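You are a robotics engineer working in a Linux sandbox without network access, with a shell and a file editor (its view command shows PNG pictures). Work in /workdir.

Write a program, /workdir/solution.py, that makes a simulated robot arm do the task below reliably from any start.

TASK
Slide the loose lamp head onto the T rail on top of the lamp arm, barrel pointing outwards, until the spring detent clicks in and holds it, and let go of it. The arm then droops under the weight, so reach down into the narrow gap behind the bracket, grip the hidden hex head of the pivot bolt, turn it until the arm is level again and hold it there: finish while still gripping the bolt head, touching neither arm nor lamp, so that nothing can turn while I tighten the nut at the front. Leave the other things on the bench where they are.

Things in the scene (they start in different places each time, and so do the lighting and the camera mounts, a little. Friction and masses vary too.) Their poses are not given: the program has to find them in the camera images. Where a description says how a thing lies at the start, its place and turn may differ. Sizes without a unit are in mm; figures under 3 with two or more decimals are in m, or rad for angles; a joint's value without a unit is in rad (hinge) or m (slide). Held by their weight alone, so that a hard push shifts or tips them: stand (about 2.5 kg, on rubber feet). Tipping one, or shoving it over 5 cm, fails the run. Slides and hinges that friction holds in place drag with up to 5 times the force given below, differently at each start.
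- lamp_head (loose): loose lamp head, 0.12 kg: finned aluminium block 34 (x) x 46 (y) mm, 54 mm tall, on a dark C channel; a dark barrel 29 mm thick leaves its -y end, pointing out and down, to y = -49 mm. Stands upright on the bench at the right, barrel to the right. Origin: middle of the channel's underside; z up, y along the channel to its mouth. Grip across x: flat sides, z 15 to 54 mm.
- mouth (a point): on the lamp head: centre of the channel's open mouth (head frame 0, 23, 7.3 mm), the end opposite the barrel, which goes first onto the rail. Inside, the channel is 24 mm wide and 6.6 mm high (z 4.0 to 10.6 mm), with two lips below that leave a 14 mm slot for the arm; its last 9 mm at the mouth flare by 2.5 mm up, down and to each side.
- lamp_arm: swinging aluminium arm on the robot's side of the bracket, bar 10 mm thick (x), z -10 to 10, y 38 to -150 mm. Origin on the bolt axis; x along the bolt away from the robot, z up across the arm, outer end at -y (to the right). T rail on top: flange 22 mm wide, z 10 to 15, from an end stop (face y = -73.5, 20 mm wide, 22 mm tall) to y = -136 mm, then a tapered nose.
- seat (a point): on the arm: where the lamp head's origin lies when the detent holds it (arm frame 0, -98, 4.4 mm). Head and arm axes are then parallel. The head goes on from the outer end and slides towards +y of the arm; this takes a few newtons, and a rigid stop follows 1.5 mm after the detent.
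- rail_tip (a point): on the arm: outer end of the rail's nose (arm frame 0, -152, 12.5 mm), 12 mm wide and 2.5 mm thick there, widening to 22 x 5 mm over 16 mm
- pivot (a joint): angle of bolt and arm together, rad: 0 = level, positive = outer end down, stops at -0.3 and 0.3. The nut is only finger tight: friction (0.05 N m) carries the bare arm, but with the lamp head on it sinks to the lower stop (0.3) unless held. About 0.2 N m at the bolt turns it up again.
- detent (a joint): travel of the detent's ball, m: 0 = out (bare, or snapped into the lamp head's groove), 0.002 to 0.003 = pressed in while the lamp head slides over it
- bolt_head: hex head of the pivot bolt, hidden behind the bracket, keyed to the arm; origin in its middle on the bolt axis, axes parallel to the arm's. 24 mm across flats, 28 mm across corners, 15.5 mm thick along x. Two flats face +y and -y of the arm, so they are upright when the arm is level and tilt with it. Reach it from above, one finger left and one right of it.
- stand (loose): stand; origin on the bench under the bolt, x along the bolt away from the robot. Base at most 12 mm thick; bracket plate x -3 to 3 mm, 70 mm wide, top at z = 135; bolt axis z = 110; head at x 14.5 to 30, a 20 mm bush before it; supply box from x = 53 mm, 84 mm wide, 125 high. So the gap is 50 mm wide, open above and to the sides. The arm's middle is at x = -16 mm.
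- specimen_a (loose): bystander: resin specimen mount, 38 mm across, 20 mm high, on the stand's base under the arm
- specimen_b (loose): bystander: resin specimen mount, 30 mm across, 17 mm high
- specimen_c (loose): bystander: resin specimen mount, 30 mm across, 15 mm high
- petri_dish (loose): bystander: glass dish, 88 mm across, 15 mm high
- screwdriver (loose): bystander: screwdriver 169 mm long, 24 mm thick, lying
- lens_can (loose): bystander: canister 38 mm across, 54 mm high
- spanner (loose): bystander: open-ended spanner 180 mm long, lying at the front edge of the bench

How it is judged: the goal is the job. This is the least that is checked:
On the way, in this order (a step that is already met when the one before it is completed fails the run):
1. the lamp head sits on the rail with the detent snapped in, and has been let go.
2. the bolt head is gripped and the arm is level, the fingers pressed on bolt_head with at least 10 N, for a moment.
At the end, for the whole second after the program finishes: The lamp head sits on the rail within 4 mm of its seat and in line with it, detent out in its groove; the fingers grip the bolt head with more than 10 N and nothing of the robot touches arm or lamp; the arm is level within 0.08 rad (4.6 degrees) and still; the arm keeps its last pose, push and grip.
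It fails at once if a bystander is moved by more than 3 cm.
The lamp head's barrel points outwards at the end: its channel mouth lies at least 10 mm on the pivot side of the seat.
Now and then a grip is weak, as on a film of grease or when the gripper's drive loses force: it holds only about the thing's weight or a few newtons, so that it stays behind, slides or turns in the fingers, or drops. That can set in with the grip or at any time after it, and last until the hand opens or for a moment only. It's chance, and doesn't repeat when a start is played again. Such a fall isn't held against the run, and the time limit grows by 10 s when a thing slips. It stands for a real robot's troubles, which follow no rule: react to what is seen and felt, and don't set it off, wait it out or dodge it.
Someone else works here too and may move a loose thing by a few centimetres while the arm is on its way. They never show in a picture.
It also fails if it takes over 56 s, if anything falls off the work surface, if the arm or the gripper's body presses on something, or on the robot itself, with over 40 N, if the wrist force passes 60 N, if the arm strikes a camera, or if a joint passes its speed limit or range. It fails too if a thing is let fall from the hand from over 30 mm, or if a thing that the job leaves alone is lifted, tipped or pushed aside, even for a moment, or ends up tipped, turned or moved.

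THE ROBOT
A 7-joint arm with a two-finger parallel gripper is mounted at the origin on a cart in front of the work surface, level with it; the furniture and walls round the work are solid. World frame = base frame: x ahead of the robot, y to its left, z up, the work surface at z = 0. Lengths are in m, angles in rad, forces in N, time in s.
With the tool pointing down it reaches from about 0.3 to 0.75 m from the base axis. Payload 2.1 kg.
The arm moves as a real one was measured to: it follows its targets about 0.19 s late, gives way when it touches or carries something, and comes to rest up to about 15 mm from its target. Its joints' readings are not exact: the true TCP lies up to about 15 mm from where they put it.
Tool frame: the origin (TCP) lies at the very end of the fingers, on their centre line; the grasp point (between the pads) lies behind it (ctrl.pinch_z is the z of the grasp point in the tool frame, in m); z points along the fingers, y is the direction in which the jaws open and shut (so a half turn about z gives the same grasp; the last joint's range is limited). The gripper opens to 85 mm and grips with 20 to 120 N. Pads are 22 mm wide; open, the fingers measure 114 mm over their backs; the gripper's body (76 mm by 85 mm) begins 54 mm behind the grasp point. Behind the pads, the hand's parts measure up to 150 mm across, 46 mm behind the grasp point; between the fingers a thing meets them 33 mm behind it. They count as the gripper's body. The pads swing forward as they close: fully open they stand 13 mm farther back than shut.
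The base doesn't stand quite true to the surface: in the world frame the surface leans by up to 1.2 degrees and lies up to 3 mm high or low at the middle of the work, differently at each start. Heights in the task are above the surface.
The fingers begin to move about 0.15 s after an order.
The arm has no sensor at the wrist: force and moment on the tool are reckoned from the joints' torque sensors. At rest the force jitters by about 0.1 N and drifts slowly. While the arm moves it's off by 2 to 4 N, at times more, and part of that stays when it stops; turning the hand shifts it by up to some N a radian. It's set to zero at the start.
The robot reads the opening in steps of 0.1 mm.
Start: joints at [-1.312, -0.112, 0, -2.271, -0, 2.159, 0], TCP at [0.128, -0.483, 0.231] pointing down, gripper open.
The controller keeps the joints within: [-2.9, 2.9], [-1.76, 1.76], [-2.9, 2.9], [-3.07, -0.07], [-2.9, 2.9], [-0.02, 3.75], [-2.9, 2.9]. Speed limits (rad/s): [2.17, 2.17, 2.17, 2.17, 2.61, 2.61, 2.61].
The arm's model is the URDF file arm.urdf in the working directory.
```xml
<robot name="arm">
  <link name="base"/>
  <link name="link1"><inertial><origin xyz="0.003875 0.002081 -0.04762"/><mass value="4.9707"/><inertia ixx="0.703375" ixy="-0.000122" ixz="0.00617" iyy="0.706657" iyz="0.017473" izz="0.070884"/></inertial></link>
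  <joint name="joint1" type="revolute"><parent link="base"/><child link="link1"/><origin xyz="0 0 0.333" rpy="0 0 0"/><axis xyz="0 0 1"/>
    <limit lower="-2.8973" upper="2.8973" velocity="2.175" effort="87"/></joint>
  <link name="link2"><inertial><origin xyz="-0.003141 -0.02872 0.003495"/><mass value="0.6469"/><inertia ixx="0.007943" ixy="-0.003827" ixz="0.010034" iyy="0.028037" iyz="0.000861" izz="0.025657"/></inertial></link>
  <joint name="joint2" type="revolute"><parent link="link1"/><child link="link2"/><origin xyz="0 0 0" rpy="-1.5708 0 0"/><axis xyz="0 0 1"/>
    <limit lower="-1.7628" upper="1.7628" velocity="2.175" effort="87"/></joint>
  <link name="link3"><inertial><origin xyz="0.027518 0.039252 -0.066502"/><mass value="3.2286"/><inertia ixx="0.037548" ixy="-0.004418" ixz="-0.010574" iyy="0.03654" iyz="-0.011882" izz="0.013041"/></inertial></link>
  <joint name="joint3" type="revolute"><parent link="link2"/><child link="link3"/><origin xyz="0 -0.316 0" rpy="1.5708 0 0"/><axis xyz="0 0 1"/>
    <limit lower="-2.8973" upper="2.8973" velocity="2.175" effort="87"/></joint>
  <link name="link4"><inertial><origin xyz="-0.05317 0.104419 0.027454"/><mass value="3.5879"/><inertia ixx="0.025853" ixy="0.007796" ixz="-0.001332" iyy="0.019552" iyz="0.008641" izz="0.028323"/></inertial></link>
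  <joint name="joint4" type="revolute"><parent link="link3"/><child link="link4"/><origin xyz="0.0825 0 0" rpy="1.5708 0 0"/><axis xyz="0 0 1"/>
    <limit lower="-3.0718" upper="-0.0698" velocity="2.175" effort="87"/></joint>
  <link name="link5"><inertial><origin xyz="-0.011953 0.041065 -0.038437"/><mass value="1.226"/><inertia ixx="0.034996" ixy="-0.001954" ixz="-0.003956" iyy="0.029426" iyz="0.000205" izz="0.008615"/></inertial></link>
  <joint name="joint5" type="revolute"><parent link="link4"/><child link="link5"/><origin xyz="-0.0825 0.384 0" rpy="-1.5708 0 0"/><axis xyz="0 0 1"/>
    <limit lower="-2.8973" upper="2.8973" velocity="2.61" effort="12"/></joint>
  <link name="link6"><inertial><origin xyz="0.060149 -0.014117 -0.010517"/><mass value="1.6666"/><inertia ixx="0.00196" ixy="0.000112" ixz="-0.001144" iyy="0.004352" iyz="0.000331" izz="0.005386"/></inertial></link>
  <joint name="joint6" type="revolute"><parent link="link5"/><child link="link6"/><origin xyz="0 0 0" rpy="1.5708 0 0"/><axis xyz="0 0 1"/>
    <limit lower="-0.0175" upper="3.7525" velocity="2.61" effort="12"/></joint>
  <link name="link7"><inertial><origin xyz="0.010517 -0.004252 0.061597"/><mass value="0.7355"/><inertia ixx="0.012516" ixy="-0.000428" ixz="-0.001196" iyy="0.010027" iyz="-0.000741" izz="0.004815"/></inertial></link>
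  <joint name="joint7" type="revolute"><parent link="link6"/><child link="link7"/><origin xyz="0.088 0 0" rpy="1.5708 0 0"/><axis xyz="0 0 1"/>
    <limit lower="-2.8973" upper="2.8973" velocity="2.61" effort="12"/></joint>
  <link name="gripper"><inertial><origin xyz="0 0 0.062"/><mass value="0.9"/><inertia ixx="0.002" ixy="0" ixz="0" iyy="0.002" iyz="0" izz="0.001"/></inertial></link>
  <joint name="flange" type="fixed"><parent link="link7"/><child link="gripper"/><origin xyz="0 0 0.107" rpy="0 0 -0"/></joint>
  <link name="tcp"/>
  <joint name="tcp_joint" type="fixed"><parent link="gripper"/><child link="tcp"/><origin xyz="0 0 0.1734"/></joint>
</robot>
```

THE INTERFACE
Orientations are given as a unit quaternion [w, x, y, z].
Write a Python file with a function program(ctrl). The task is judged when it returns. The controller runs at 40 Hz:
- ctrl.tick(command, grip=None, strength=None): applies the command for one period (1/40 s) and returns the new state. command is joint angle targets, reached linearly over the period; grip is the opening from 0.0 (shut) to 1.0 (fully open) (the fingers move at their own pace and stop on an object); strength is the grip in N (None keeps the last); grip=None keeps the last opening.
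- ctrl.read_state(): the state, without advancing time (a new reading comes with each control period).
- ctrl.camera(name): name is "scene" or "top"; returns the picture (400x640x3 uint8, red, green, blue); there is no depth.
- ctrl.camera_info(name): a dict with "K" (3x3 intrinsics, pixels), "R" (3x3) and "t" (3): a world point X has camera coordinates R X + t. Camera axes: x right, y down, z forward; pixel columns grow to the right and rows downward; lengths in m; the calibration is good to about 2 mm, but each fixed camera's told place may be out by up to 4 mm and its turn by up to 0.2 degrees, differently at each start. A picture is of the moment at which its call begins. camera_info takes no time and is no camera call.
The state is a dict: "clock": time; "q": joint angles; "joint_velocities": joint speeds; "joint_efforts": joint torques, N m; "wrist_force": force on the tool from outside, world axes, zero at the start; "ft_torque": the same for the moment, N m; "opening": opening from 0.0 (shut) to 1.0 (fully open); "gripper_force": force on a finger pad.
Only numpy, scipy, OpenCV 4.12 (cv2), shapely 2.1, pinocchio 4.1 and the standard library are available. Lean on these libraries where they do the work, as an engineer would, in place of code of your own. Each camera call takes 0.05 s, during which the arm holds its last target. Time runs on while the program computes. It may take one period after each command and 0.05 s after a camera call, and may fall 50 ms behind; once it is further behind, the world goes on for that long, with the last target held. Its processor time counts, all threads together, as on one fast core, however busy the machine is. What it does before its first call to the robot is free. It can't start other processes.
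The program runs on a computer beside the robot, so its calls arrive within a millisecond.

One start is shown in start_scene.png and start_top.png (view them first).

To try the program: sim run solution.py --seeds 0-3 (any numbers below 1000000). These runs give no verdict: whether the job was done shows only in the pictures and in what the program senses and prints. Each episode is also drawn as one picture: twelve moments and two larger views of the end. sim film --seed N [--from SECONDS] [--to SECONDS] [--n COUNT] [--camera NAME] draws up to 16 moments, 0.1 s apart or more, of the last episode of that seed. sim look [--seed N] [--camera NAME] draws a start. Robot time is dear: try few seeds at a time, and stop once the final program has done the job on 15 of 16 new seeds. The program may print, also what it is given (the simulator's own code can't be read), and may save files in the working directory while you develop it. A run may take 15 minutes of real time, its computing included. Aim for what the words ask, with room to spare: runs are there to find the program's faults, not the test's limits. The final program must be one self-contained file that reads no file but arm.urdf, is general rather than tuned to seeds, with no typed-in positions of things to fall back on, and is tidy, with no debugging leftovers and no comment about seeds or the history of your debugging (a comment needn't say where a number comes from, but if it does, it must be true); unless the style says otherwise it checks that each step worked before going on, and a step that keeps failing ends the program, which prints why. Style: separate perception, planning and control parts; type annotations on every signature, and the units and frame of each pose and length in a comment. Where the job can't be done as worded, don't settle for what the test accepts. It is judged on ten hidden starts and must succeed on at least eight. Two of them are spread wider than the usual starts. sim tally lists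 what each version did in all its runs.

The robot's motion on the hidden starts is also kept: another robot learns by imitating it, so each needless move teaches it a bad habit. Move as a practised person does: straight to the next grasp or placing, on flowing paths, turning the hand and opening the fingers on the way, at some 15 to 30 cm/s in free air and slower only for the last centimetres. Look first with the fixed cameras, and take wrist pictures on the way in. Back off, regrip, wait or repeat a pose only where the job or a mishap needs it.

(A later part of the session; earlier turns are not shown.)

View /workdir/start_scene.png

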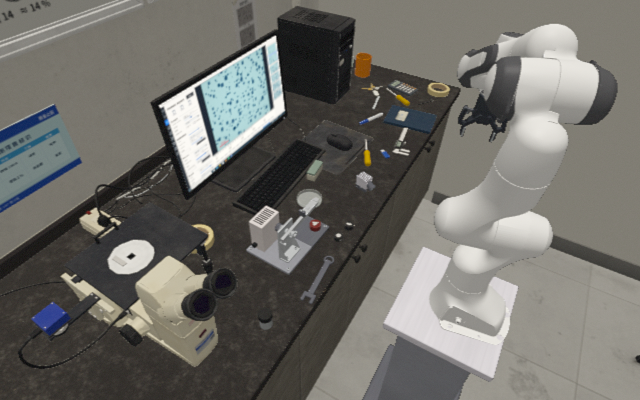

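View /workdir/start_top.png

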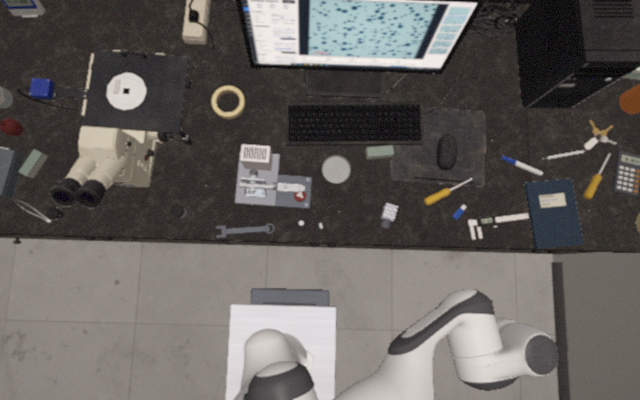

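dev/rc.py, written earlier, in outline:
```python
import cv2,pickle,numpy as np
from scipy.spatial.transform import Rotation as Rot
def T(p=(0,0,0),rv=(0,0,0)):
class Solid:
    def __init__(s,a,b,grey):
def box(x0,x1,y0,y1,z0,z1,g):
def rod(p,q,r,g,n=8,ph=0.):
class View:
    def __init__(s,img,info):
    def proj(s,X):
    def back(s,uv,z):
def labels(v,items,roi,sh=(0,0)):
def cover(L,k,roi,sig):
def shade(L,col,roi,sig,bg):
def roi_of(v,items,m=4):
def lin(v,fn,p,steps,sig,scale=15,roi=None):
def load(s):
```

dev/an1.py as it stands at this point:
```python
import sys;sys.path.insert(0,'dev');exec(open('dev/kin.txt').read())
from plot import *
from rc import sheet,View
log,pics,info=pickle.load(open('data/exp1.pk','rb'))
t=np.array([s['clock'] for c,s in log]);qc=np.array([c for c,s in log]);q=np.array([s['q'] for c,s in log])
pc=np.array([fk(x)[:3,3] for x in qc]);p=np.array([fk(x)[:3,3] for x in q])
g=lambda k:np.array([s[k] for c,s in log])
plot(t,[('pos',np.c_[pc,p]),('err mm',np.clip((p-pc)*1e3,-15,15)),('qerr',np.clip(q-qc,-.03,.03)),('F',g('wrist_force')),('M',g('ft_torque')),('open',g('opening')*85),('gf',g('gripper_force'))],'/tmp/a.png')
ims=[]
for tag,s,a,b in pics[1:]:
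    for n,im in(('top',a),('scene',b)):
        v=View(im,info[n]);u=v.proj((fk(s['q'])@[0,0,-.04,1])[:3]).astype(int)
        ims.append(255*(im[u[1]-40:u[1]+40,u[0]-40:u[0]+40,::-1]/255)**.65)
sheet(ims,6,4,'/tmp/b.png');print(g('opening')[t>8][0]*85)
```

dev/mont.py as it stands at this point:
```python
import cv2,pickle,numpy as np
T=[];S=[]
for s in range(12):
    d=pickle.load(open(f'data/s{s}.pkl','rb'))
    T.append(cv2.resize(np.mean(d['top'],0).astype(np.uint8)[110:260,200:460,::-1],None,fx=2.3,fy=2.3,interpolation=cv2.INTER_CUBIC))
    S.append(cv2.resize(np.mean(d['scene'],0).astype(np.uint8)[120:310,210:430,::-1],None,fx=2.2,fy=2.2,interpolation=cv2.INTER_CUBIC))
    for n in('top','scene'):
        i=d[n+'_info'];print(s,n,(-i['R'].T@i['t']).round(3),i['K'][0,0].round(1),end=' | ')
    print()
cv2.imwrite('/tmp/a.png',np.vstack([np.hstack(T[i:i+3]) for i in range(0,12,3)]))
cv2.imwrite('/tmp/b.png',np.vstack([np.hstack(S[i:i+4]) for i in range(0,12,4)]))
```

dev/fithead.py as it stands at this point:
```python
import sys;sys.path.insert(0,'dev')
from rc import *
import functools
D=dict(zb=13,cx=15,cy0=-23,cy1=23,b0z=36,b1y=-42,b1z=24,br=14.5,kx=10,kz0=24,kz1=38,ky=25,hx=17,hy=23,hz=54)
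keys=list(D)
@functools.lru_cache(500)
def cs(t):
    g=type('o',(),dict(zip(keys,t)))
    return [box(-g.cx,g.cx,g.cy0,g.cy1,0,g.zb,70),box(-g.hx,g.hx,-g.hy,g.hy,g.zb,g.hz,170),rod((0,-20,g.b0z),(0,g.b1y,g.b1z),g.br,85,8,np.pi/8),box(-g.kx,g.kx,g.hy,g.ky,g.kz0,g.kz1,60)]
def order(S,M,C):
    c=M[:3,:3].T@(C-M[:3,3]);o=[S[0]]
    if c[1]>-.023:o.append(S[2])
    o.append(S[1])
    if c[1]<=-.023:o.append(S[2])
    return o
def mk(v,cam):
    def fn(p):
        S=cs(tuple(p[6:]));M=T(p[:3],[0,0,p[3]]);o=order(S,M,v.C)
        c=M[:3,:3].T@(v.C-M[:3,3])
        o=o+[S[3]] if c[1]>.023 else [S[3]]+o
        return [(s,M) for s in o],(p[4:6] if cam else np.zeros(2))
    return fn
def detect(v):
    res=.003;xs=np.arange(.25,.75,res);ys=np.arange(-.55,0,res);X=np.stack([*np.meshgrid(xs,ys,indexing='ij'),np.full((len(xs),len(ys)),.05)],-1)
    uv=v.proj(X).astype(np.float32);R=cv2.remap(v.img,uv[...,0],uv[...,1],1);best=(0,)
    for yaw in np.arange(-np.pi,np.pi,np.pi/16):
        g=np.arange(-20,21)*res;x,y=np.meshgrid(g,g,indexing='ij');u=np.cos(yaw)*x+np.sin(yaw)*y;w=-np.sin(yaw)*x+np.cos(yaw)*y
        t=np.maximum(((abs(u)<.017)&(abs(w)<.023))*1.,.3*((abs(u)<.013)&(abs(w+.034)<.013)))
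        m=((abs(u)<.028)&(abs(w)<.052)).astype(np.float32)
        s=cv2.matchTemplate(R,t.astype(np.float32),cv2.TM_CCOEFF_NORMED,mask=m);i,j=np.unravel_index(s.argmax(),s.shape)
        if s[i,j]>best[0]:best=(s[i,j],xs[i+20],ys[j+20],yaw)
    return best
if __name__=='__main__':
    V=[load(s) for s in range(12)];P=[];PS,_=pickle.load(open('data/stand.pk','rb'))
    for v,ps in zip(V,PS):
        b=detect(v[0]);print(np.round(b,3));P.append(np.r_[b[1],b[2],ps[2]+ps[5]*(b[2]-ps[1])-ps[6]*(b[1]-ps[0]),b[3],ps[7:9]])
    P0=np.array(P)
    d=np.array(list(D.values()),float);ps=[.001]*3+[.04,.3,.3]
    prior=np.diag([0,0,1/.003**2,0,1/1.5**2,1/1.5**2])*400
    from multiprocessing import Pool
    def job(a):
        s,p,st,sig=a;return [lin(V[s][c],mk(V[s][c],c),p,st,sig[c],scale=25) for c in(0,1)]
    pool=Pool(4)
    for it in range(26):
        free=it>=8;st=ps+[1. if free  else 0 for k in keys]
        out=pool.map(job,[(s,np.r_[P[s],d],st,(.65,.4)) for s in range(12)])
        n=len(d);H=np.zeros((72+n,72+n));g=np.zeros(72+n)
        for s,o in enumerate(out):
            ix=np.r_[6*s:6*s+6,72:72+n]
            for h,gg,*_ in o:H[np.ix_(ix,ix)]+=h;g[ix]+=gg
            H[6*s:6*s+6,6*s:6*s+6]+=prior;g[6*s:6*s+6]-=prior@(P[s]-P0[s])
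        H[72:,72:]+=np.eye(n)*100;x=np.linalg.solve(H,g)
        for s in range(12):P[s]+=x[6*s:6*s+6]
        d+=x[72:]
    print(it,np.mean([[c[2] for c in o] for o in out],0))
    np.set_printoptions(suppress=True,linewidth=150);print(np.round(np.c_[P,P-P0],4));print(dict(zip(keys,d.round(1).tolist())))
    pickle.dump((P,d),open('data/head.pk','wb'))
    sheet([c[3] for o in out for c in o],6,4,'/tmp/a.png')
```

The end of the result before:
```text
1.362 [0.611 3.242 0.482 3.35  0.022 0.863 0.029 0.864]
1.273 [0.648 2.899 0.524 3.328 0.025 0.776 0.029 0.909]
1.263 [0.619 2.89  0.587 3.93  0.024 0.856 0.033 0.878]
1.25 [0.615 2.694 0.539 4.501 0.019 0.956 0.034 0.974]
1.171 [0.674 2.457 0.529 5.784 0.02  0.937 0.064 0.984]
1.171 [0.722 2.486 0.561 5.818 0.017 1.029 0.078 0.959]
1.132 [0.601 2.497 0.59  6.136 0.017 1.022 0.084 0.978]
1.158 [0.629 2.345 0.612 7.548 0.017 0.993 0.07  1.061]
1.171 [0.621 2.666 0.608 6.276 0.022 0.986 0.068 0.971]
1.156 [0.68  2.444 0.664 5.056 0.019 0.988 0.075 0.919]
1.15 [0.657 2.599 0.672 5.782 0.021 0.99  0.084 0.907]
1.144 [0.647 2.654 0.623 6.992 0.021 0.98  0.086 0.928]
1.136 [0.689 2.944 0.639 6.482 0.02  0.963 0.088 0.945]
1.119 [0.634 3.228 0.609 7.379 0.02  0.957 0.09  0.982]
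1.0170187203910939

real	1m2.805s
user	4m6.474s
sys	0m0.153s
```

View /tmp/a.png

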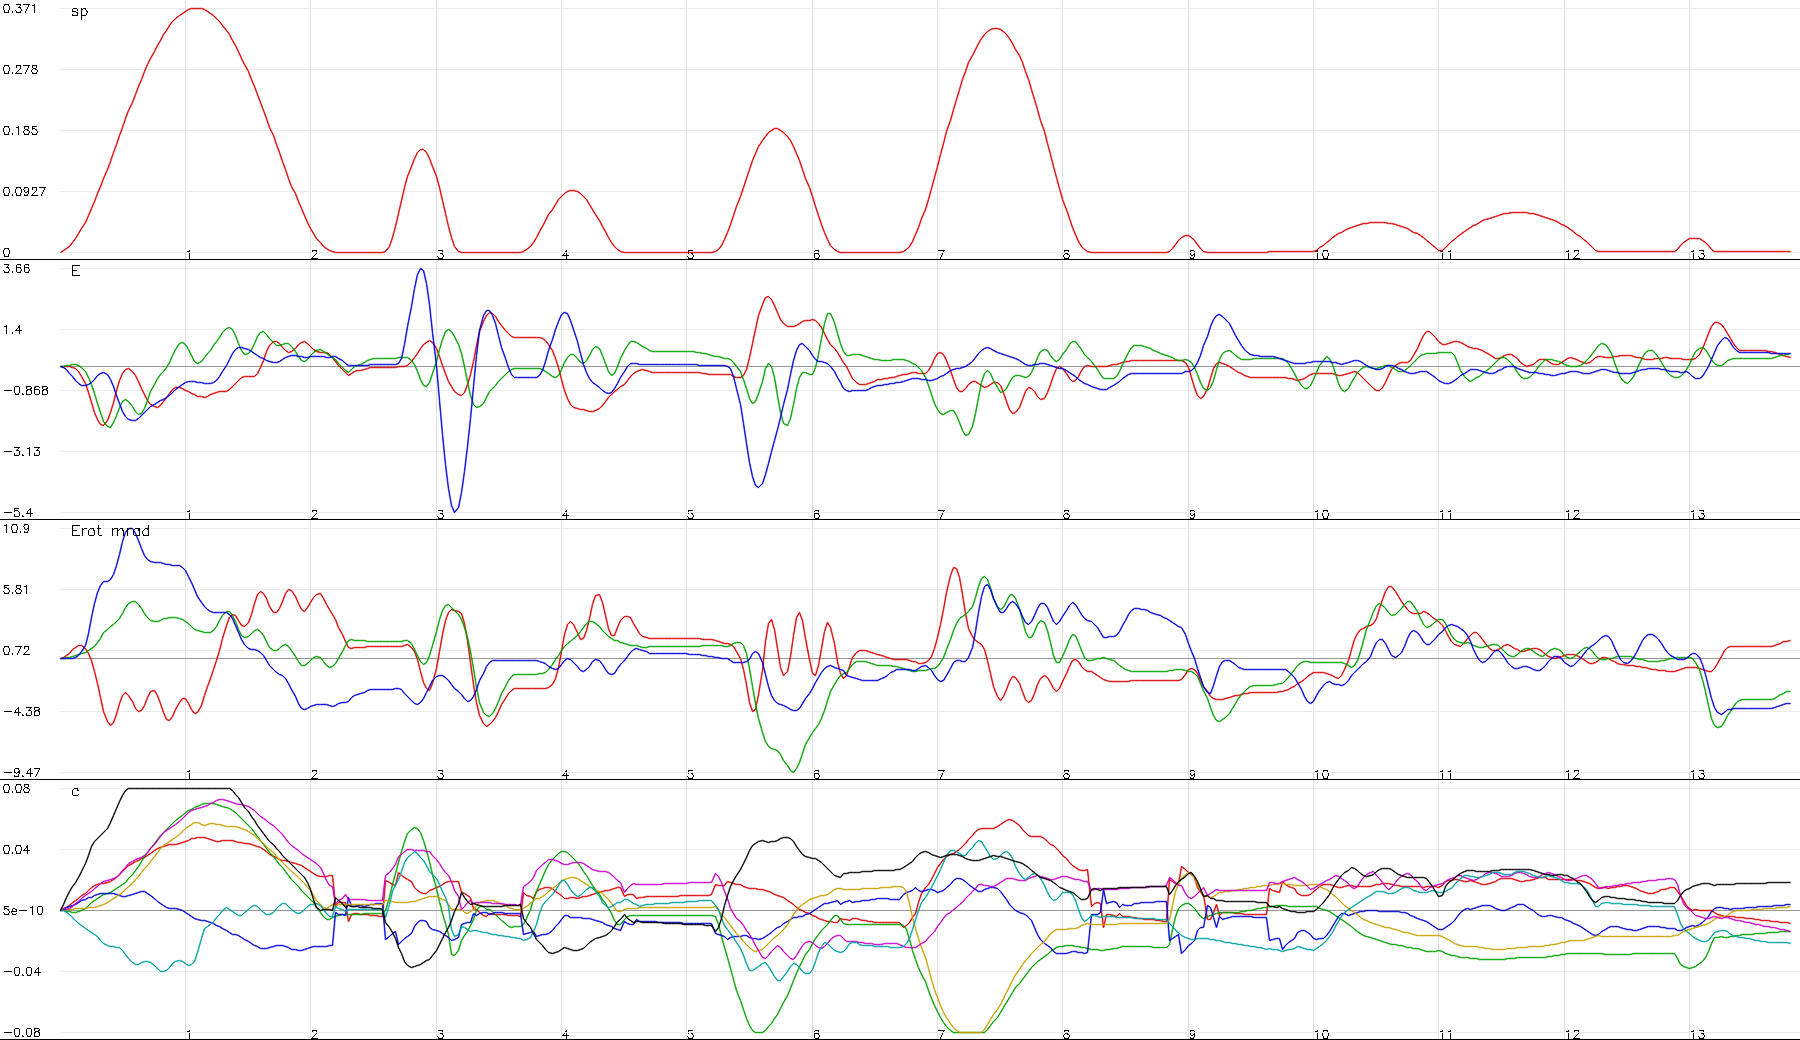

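```bash
cd /workdir; cat > dev/vis.py <<'E'
import sys;sys.path.insert(0,'dev');exec(open('dev/kin.txt').read())
from rc import View,sheet
import cv2
np.set_printoptions(suppress=True,linewidth=150,precision=2)
CAP=[(5,(0,0,-.384),(0,0,-.22),.065),(5,(0,.03,-.22),(0,.07,-.13),.05),(5,(0,.075,-.13),(0,.08,0),.052),(5,(0,.08,0),(0,0,0),.055),(6,(0,0,0),(.088,0,0),.055),(6,(.088,.035,0),(.088,-.06,0),.05),(7,(0,0,.08),(.05,.05,.08),.03),(4,(0,0,-.07),(0,0,.07),.07),(3,(0,0,-.316),(0,0,0),.09),(4,(0,0,0),(-.0825,.06,0),.07)]
def caps(q):
    fk(q);return [(data.oMi[j].act(np.array(a,float)),data.oMi[j].act(np.array(b,float)),r) for j,a,b,r in CAP]
def margin(q,X,C):
    d=(C-X)/np.linalg.norm(C-X);m=1
    for a,b,r in caps(q):
        P=np.linspace(a,b,8)-X;m=min(m,np.linalg.norm(np.cross(P,d),axis=1).min()-r)
    return m
def ik2(M,q,el):
    q=q.copy()
    for _ in range(150):
        C=fk(q);e=np.r_[M[:3,3]-C[:3,3],pin.log3(M[:3,:3]@C[:3,:3].T),el-q[2]]
        J=np.vstack([pin.computeFrameJacobian(model,data,q,F,pin.LOCAL_WORLD_ALIGNED),np.eye(7)[2]]);q+=.2*np.linalg.solve(J.T@J+1e-4*np.eye(7),J.T@e)
    return q
def grasp(tau):
    z=np.array([0,np.sin(tau),-np.cos(tau)]);y=np.array([-1.,0,0]);G=np.eye(4);G[:3,:3]=np.c_[np.cross(y,z),y,z];G[:3,3]=np.array([0,-.003,.040])+.0187*z;return G
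if __name__=='__main__':
  log,pics,info=pickle.load(open('data/exp1.pk','rb'));ims=[]
  for tag,s,a,b in pics[3],pics[6]:
    for n,im in(('top',a),('scene',b)):
        v=View(im,info[n]);im=cv2.resize(im[...,::-1],None,fx=3,fy=3)
        for a_,b_,r in caps(s['q']):
            for X in np.linspace(a_,b_,4):cv2.circle(im,tuple(((v.proj(X)+.5)*3).astype(int)),int(3*r*v.K[0,0]/(v.R@X+v.t)[2]),(0,0,255))
        ims.append(im[:1000,700:1700])
  sheet(ims,.8,2,'/tmp/a.png')
  for tau in(.52,.61,.7):
    for el in(0,.3,.6,.9):
        o=[]
        for x,y,yaw in((.56,.2,-.15),(.49,.22,.2),(.58,.24,.2),(.48,.12,-.2)):
            H=T([x,y,.11],[0,0,yaw])@T([-.016,-.2,.005]);q=ik2(H@grasp(tau),np.array([0,.2,0,-2.2,0,2.3,1.5]),el)
            o.append(margin(q,(H@[0,.023,.054,1])[:3],np.array([.25,-.08,1.4]))*1e3)
        print(tau,el,np.round(o),q)
E
python dev/vis.py
```

View /tmp/a.png

```text
0.52 0 [-30. -38. -38. -18.] [-0.4  -0.07 -0.   -2.52  0.66  2.23  0.9 ]
0.52 0.3 [-28. -32. -24. -19.] [-0.7  -0.07  0.3  -2.52  0.68  2.21  0.89]
0.52 0.6 [-25. -24. -10. -21.] [-1.   -0.08  0.6  -2.52  0.71  2.2   0.87]
0.52 0.9 [-25. -14.   1. -24.] [-1.3  -0.1   0.9  -2.51  0.74  2.18  0.84]
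0.61 0 [-10. -23. -20.   1.] [-0.44 -0.03 -0.   -2.5   0.73  2.16  0.82]
0.61 0.3 [ -7. -13.  -5.   0.] [-0.74 -0.03  0.3  -2.49  0.74  2.15  0.81]
0.61 0.6 [-4. -3. 11. -1.] [-1.04 -0.04  0.6  -2.49  0.75  2.14  0.8 ]
0.61 0.9 [-1. 10. 23. -3.] [-1.34 -0.05  0.9  -2.49  0.77  2.13  0.79]
0.7 0 [ 9. -3. -1. 19.] [-0.49  0.01 -0.   -2.47  0.79  2.08  0.75]
0.7 0.3 [14.  7. 15. 20.] [-0.79  0.01  0.3  -2.47  0.79  2.08  0.75]
0.7 0.6 [19. 19. 33. 20.] [-1.09  0.01  0.6  -2.47  0.78  2.09  0.75]
0.7 0.9 [24. 34. 46. 20.] [-1.39  0.01  0.9  -2.47  0.78  2.09  0.75]
```

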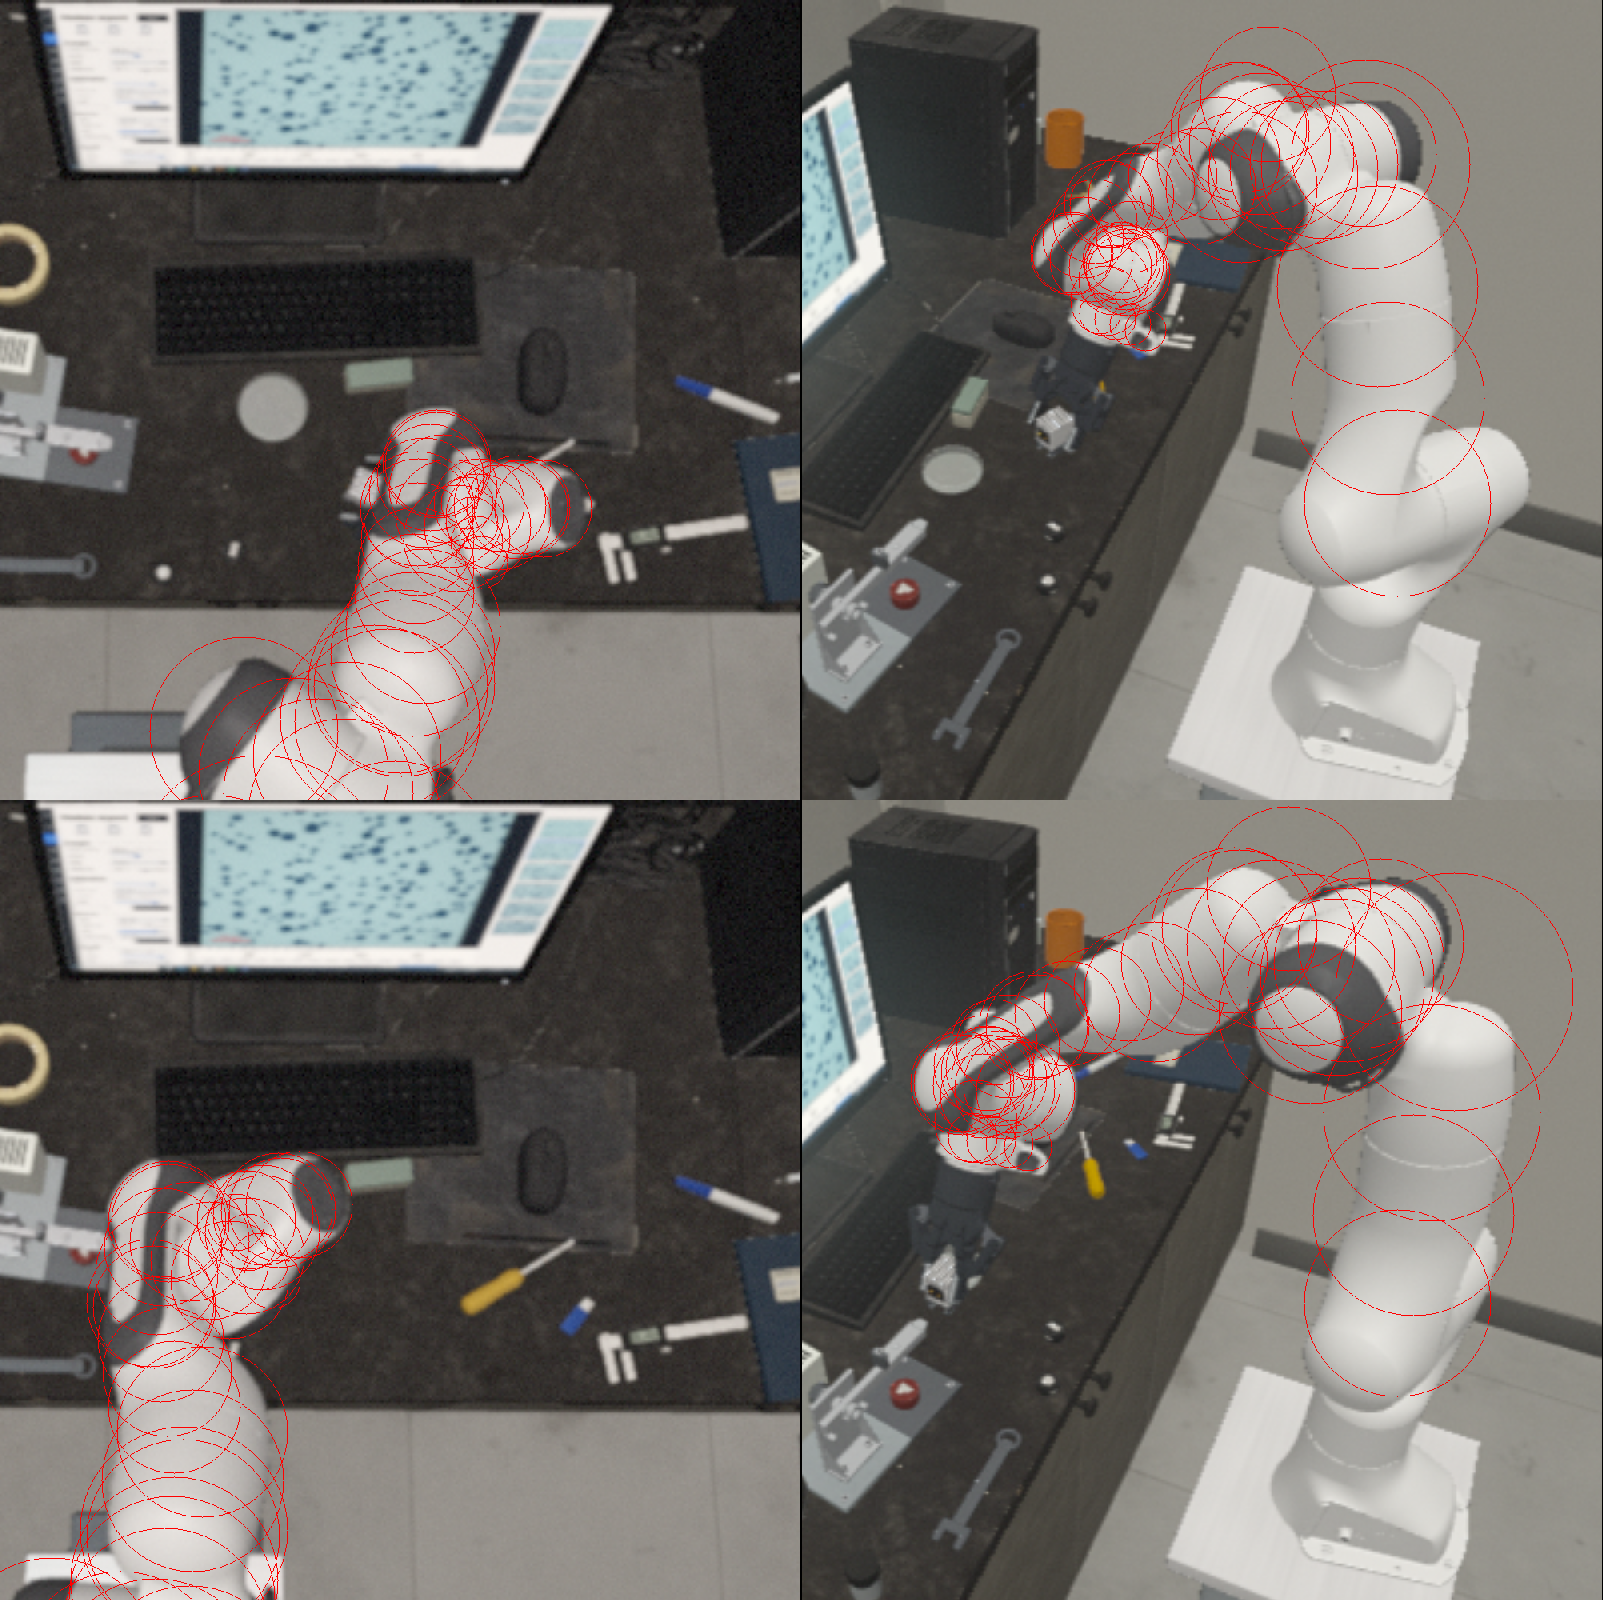

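```bash
cd /workdir; cat > dev/fithand.py <<'E'
import sys;sys.path.insert(0,'dev');exec(open('dev/kin.txt').read())
from rc import *
import functools,fithead,vis
D=dict(pt=7,pi=0,px=11,pl=37.5,fx=13.5,kx=19.5,kt=6,fb=14.5,fz=10,bx=30,by=42,bz=-92,br=38,cx=13.5,ct=6)
keys=list(D)
def prism(poly,hx,g): return Solid([(-hx,*p) for p in poly],[(hx,*p) for p in poly],g)
def bar(a,b,t):
    a=np.array(a);b=np.array(b);d=(b-a)/np.linalg.norm(b-a)*t;n=np.array([-d[1],d[0]]);return [a-d*.7-n,b+d*.7-n,b+d*.7+n,a-d*.7+n]
@functools.lru_cache(2000)
def hand(t,w):
    g=type('o',(),dict(zip(keys,t)));a=w/2-5.7;b=np.sqrt(57.5**2-a*a);tip=b-57.2;k0=np.array([13.2,-101.7]);k1=k0+[a,b];f1=k1+[18,-6.5]
    th=np.arctan2(b,a)-np.arctan2(44,37);d0=np.array([30.6,-107.7]);d1=d0+31.7*np.array([np.cos(th-.12),np.sin(th-.12)])
    S=[rod((0,0,-173),(0,0,-122),g.br,35,10),box(-g.bx,g.bx,-g.by,g.by,-122,g.bz,35)]
    for s in(1,-1):
        m=lambda P:[(s*p[0],p[1]) for p in P];h=w/2
        S+=[prism(m([(h+g.pi,tip-g.pl),(h+g.pt,tip-g.pl),(h+g.pt,tip),(h+g.pi,tip)]),g.px,100),
            prism(m([(h+g.pt,tip-g.fz),(h+g.fb,tip-g.fz-3),f1+[6,0],f1+[0,-6],(h+g.pt,k1[1]-5)]),g.fx,35),
            prism(m(bar(k0,k1,g.kt)),g.kx,35),prism(m(bar(d1,f1,g.ct)),g.cx,35),prism(m(bar(d0,d1,6)),8,60)]
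    return S
log,pics,info=pickle.load(open('data/exp1.pk','rb'))
HP,hd=pickle.load(open('data/head.pk','rb'));HS=fithead.cs(tuple(hd))
bg={n:View(pics[0][2+i],info[n]).img for i,n in enumerate(('top','scene'))}
for n in bg:
    v=View(pics[0][2],info[n]);m=np.zeros((400,640),np.uint8);cv2.circle(m,tuple(v.proj(HP[0][:3]+[0,-.005,.03]).astype(int)+([2,0] if n=='scene' else 0)),17,1,-1)
    bg[n]=cv2.inpaint(bg[n].astype(np.uint8),m,3,cv2.INPAINT_TELEA).astype(np.float32)
H0=T(HP[0][:3],[0,0,HP[0][3]]);G=np.linalg.inv(fk(pics[4][1]['q']))@H0
def mk(v,cam,k):
    s=pics[k][1];M0=fk(s['q']);w=round(s['opening']*85,1)
    def fn(p):
        M=T(p[:3])@M0;H=H0 if k<4 else M@G@T(p[3:6])
        hs=fithead.order(HS,H,v.C)+[HS[3]]
        it=[([(x,M)],np.linalg.norm((M@[*x.v.mean(0),1])[:3]-v.C)) for x in hand(tuple(p[6:]),w)]+[([(x,H) for x in hs],np.linalg.norm((H@[0,0,.034,1])[:3]-v.C))]
        return [y for x,_ in sorted(it,key=lambda a:-a[1]) for y in x],(HP[0][4:6] if cam else np.zeros(2))
    return fn
if __name__=='__main__':
    d=np.array(list(D.values()),float);P={k:np.zeros(6) for k in range(1,9)}
    from multiprocessing import Pool
    def job(a):
        k,p,st=a;v=View(pics[k][3],info['scene']);v.bg=bg['scene'];u=v.proj((fk(pics[k][1]['q'])@[0,0,-.05,1])[:3]).astype(int)
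        return lin(v,mk(v,1,k),p,st,.45,scale=15,roi=(u[0]-24,u[1]-24,52,52))
    pool=Pool(4)
    for it in range(30):
        out=pool.map(job,[(k,np.r_[P[k],d],[.001]*3+[.001*(k>3)]*3+[1.*(it>14)]*len(d)) for k in P]);n=len(d);H=np.zeros((48+n,48+n));g=np.zeros(48+n)
        for s,o in enumerate(out):
            ix=np.r_[6*s:6*s+6,48:48+n];H[np.ix_(ix,ix)]+=o[0];g[ix]+=o[1];pr=400/np.array([.005]*3+[.0005,.005,.005])**2
            H[6*s:6*s+6,6*s:6*s+6]+=np.diag(pr);g[6*s:6*s+6]-=pr*P[s+1]
        H[48:,48:]+=np.eye(n)*100;x=np.linalg.solve(H,g)*1.3
        for s in range(8):P[s+1]+=x[6*s:6*s+6]
        d+=x[48:]
    print([round(o[2],3) for o in out],np.array(list(P.values()))*1e3,dict(zip(keys,d.round(1).tolist())))
    sheet([255*(np.clip(o[3],0,255)/255)**.6 for o in out],6,2,'/tmp/a.png')
E
time OMP_NUM_THREADS=1 python dev/fithand.py
```

View /tmp/a.png

```text
[np.float64(0.163), np.float64(0.157), np.float64(0.164), np.float64(0.213), np.float64(0.224), np.float64(0.237), np.float64(0.246), np.float64(0.234)] [[  5.81   3.57  -6.31   0.     0.     0.  ]
 [  4.19   5.25  -4.33   0.     0.     0.  ]
 [  3.22   7.24  -3.     0.     0.     0.  ]
 [  3.37   2.04  -2.24  -0.17  -8.58  -4.13]
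 [  3.54   3.02  -1.38  -0.1   -7.03  -3.48]
 [  1.49   3.28  -0.75  -0.43 -10.87  -5.51]
 [ -1.26   7.47   4.32  -0.42 -10.84  -5.86]
 [  3.08   1.17  -3.46  -0.23 -11.57  -5.59]] {'pt': 8.4, 'pi': 0.0, 'px': 12.0, 'pl': 35.5, 'fx': 7.2, 'kx': 16.7, 'kt': 4.7, 'fb': 10.5, 'fz': 8.8, 'bx': 33.0, 'by': 27.7, 'bz': -95.3, 'br': 37.9, 'cx': 14.4, 'ct': 5.9}

real	0m6.563s
user	0m21.807s
sys	0m0.681s
```

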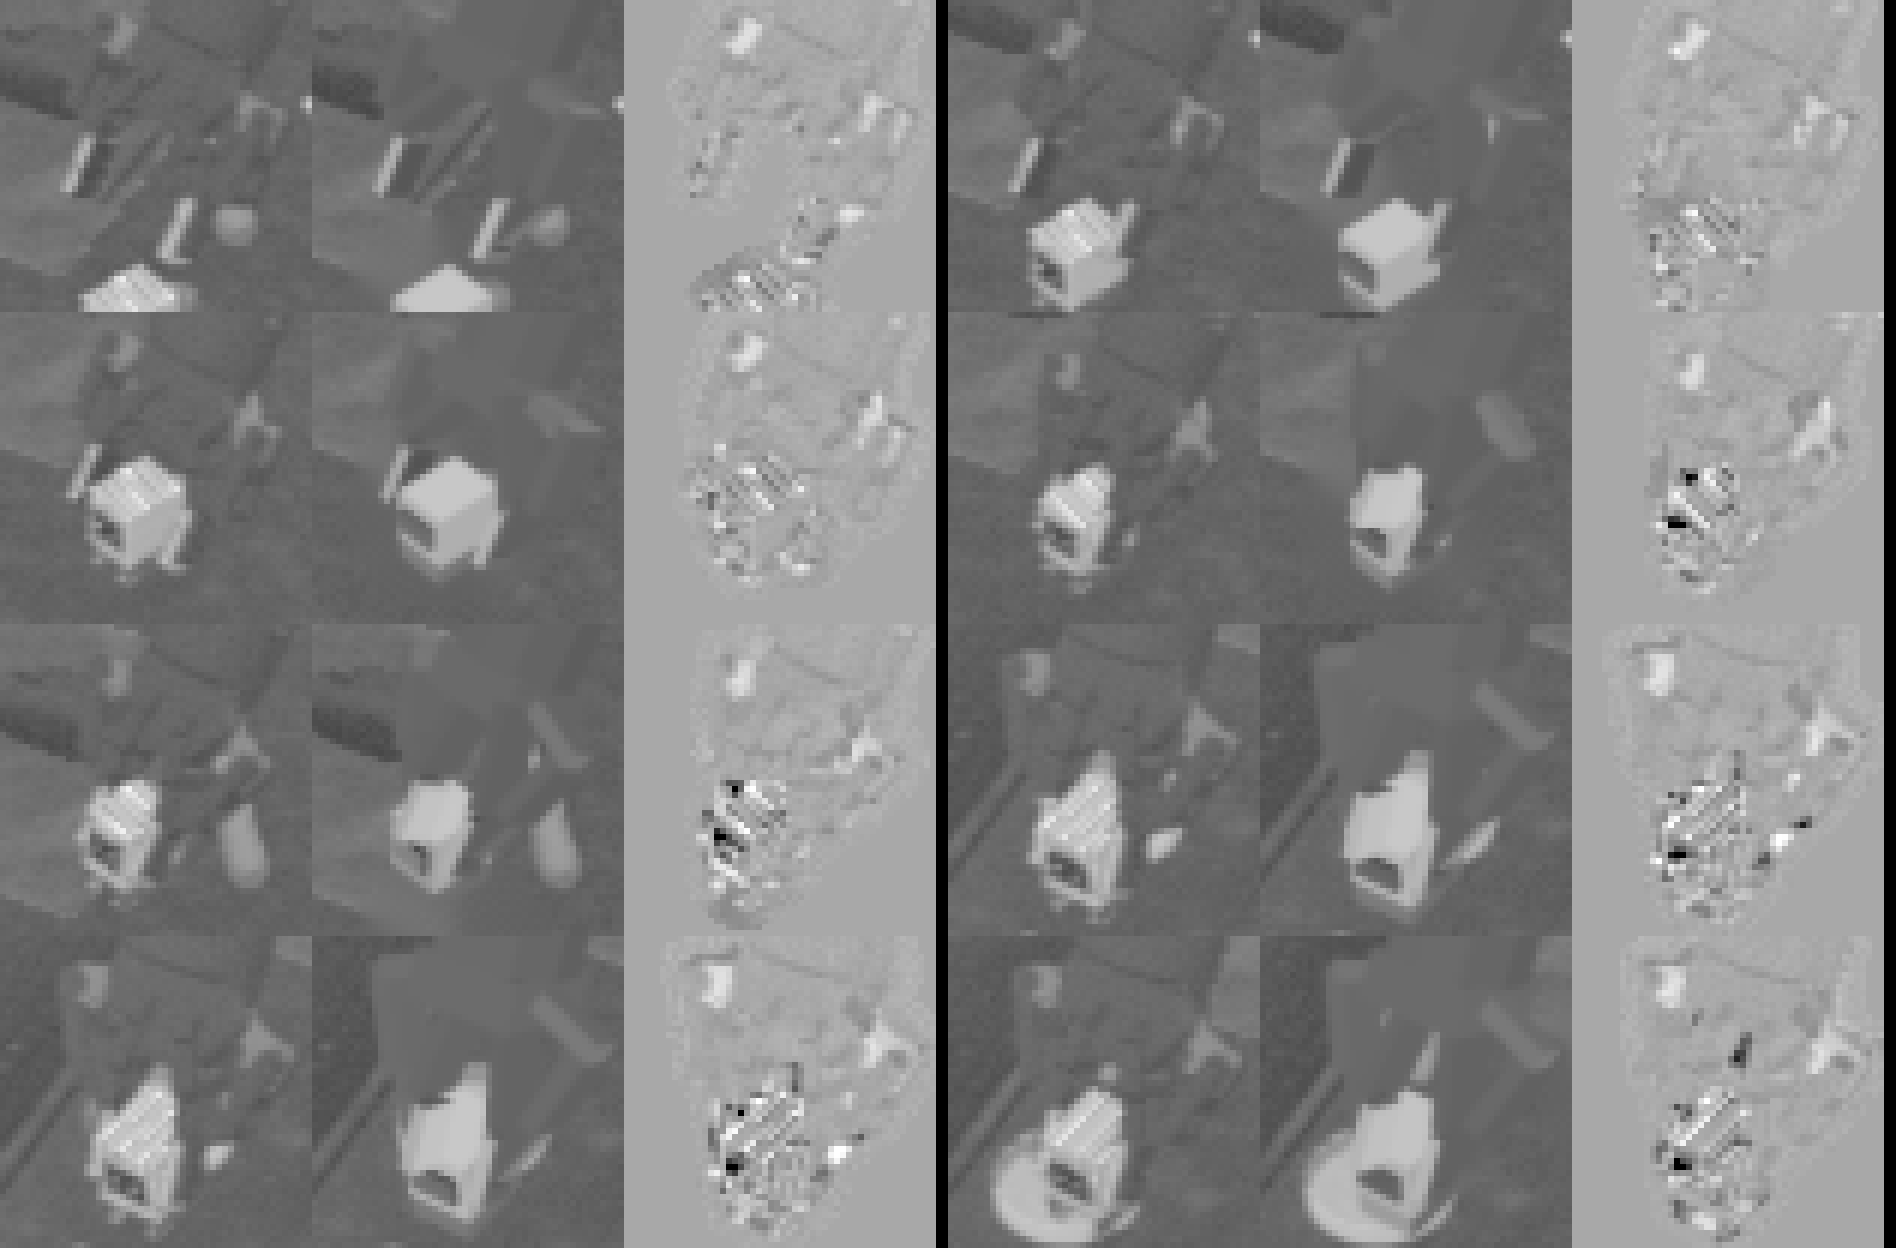

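```bash
cd /workdir; cat > dev/z2.py <<'E'
from fithand import *
ims=[]
for k in(3,4,6):
    v=View(pics[k][3],info['scene']);M=T([.003,.003,-.002])@fk(pics[k][1]['q']);u=v.proj((M@[0,0,-.025,1])[:3]).astype(int)-[18,20]
    im=cv2.resize((255*(pics[k][3][u[1]:u[1]+40,u[0]:u[0]+40,::-1]/255)**.6).astype(np.uint8),None,fx=15,fy=15,interpolation=0);b=im.copy()
    S=hand(tuple(D.values()),round(pics[k][1]['opening']*85,1));H=H0 if k<4 else M@np.linalg.inv(T([.003,.003,-.002])@fk(pics[4][1]['q']))@H0
    for so,X,c in[(S[2],M,(0,0,255)),(S[7],M,(0,0,255)),(HS[1],H,(0,255,0))]:
        uv=(v.proj(so.v@X[:3,:3].T+X[:3,3])+HP[0][4:6]-u+.5)*15
        for f in so.f:cv2.polylines(b,[uv[f].astype(np.int32)],True,c)
    ims.append(np.vstack([im,b]))
sheet(ims,1,3,'/tmp/a.png')
E
python dev/z2.py
```

View /tmp/a.png

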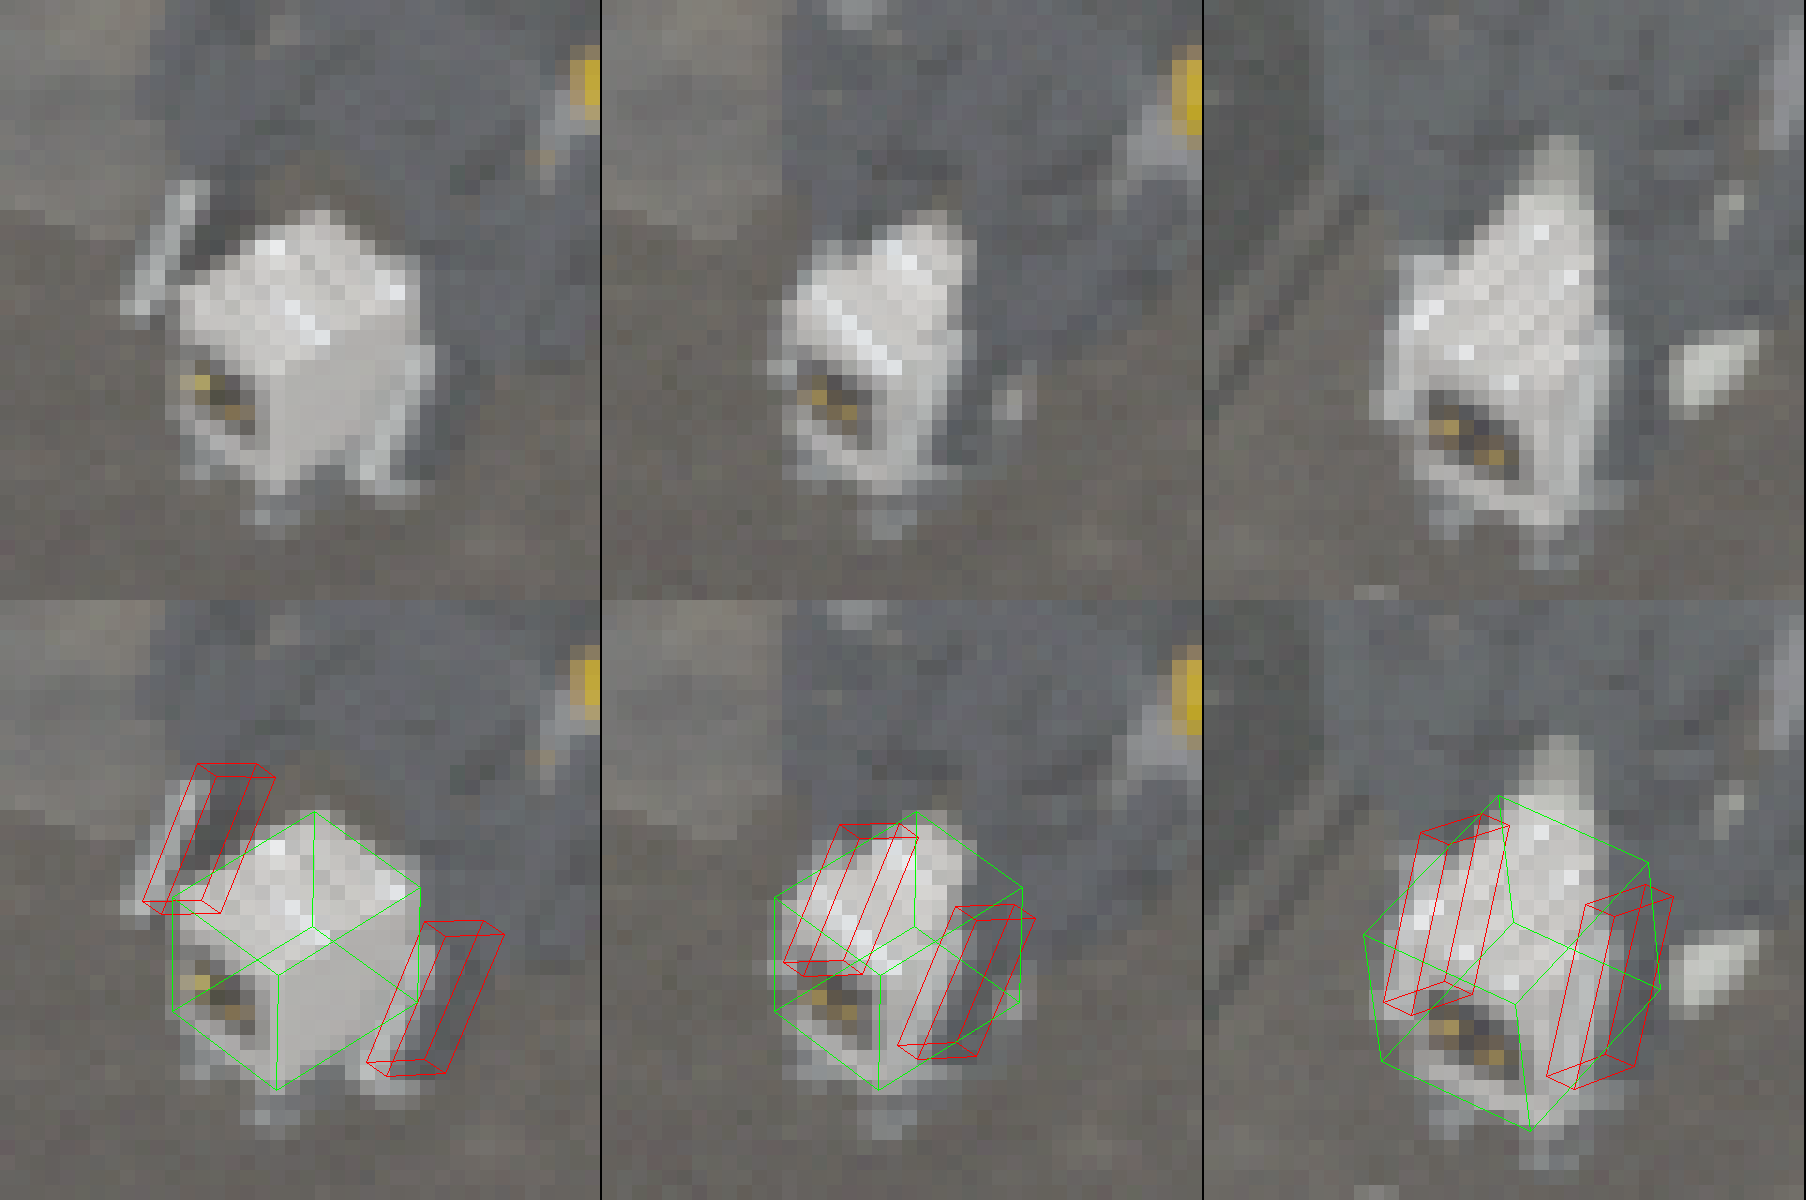

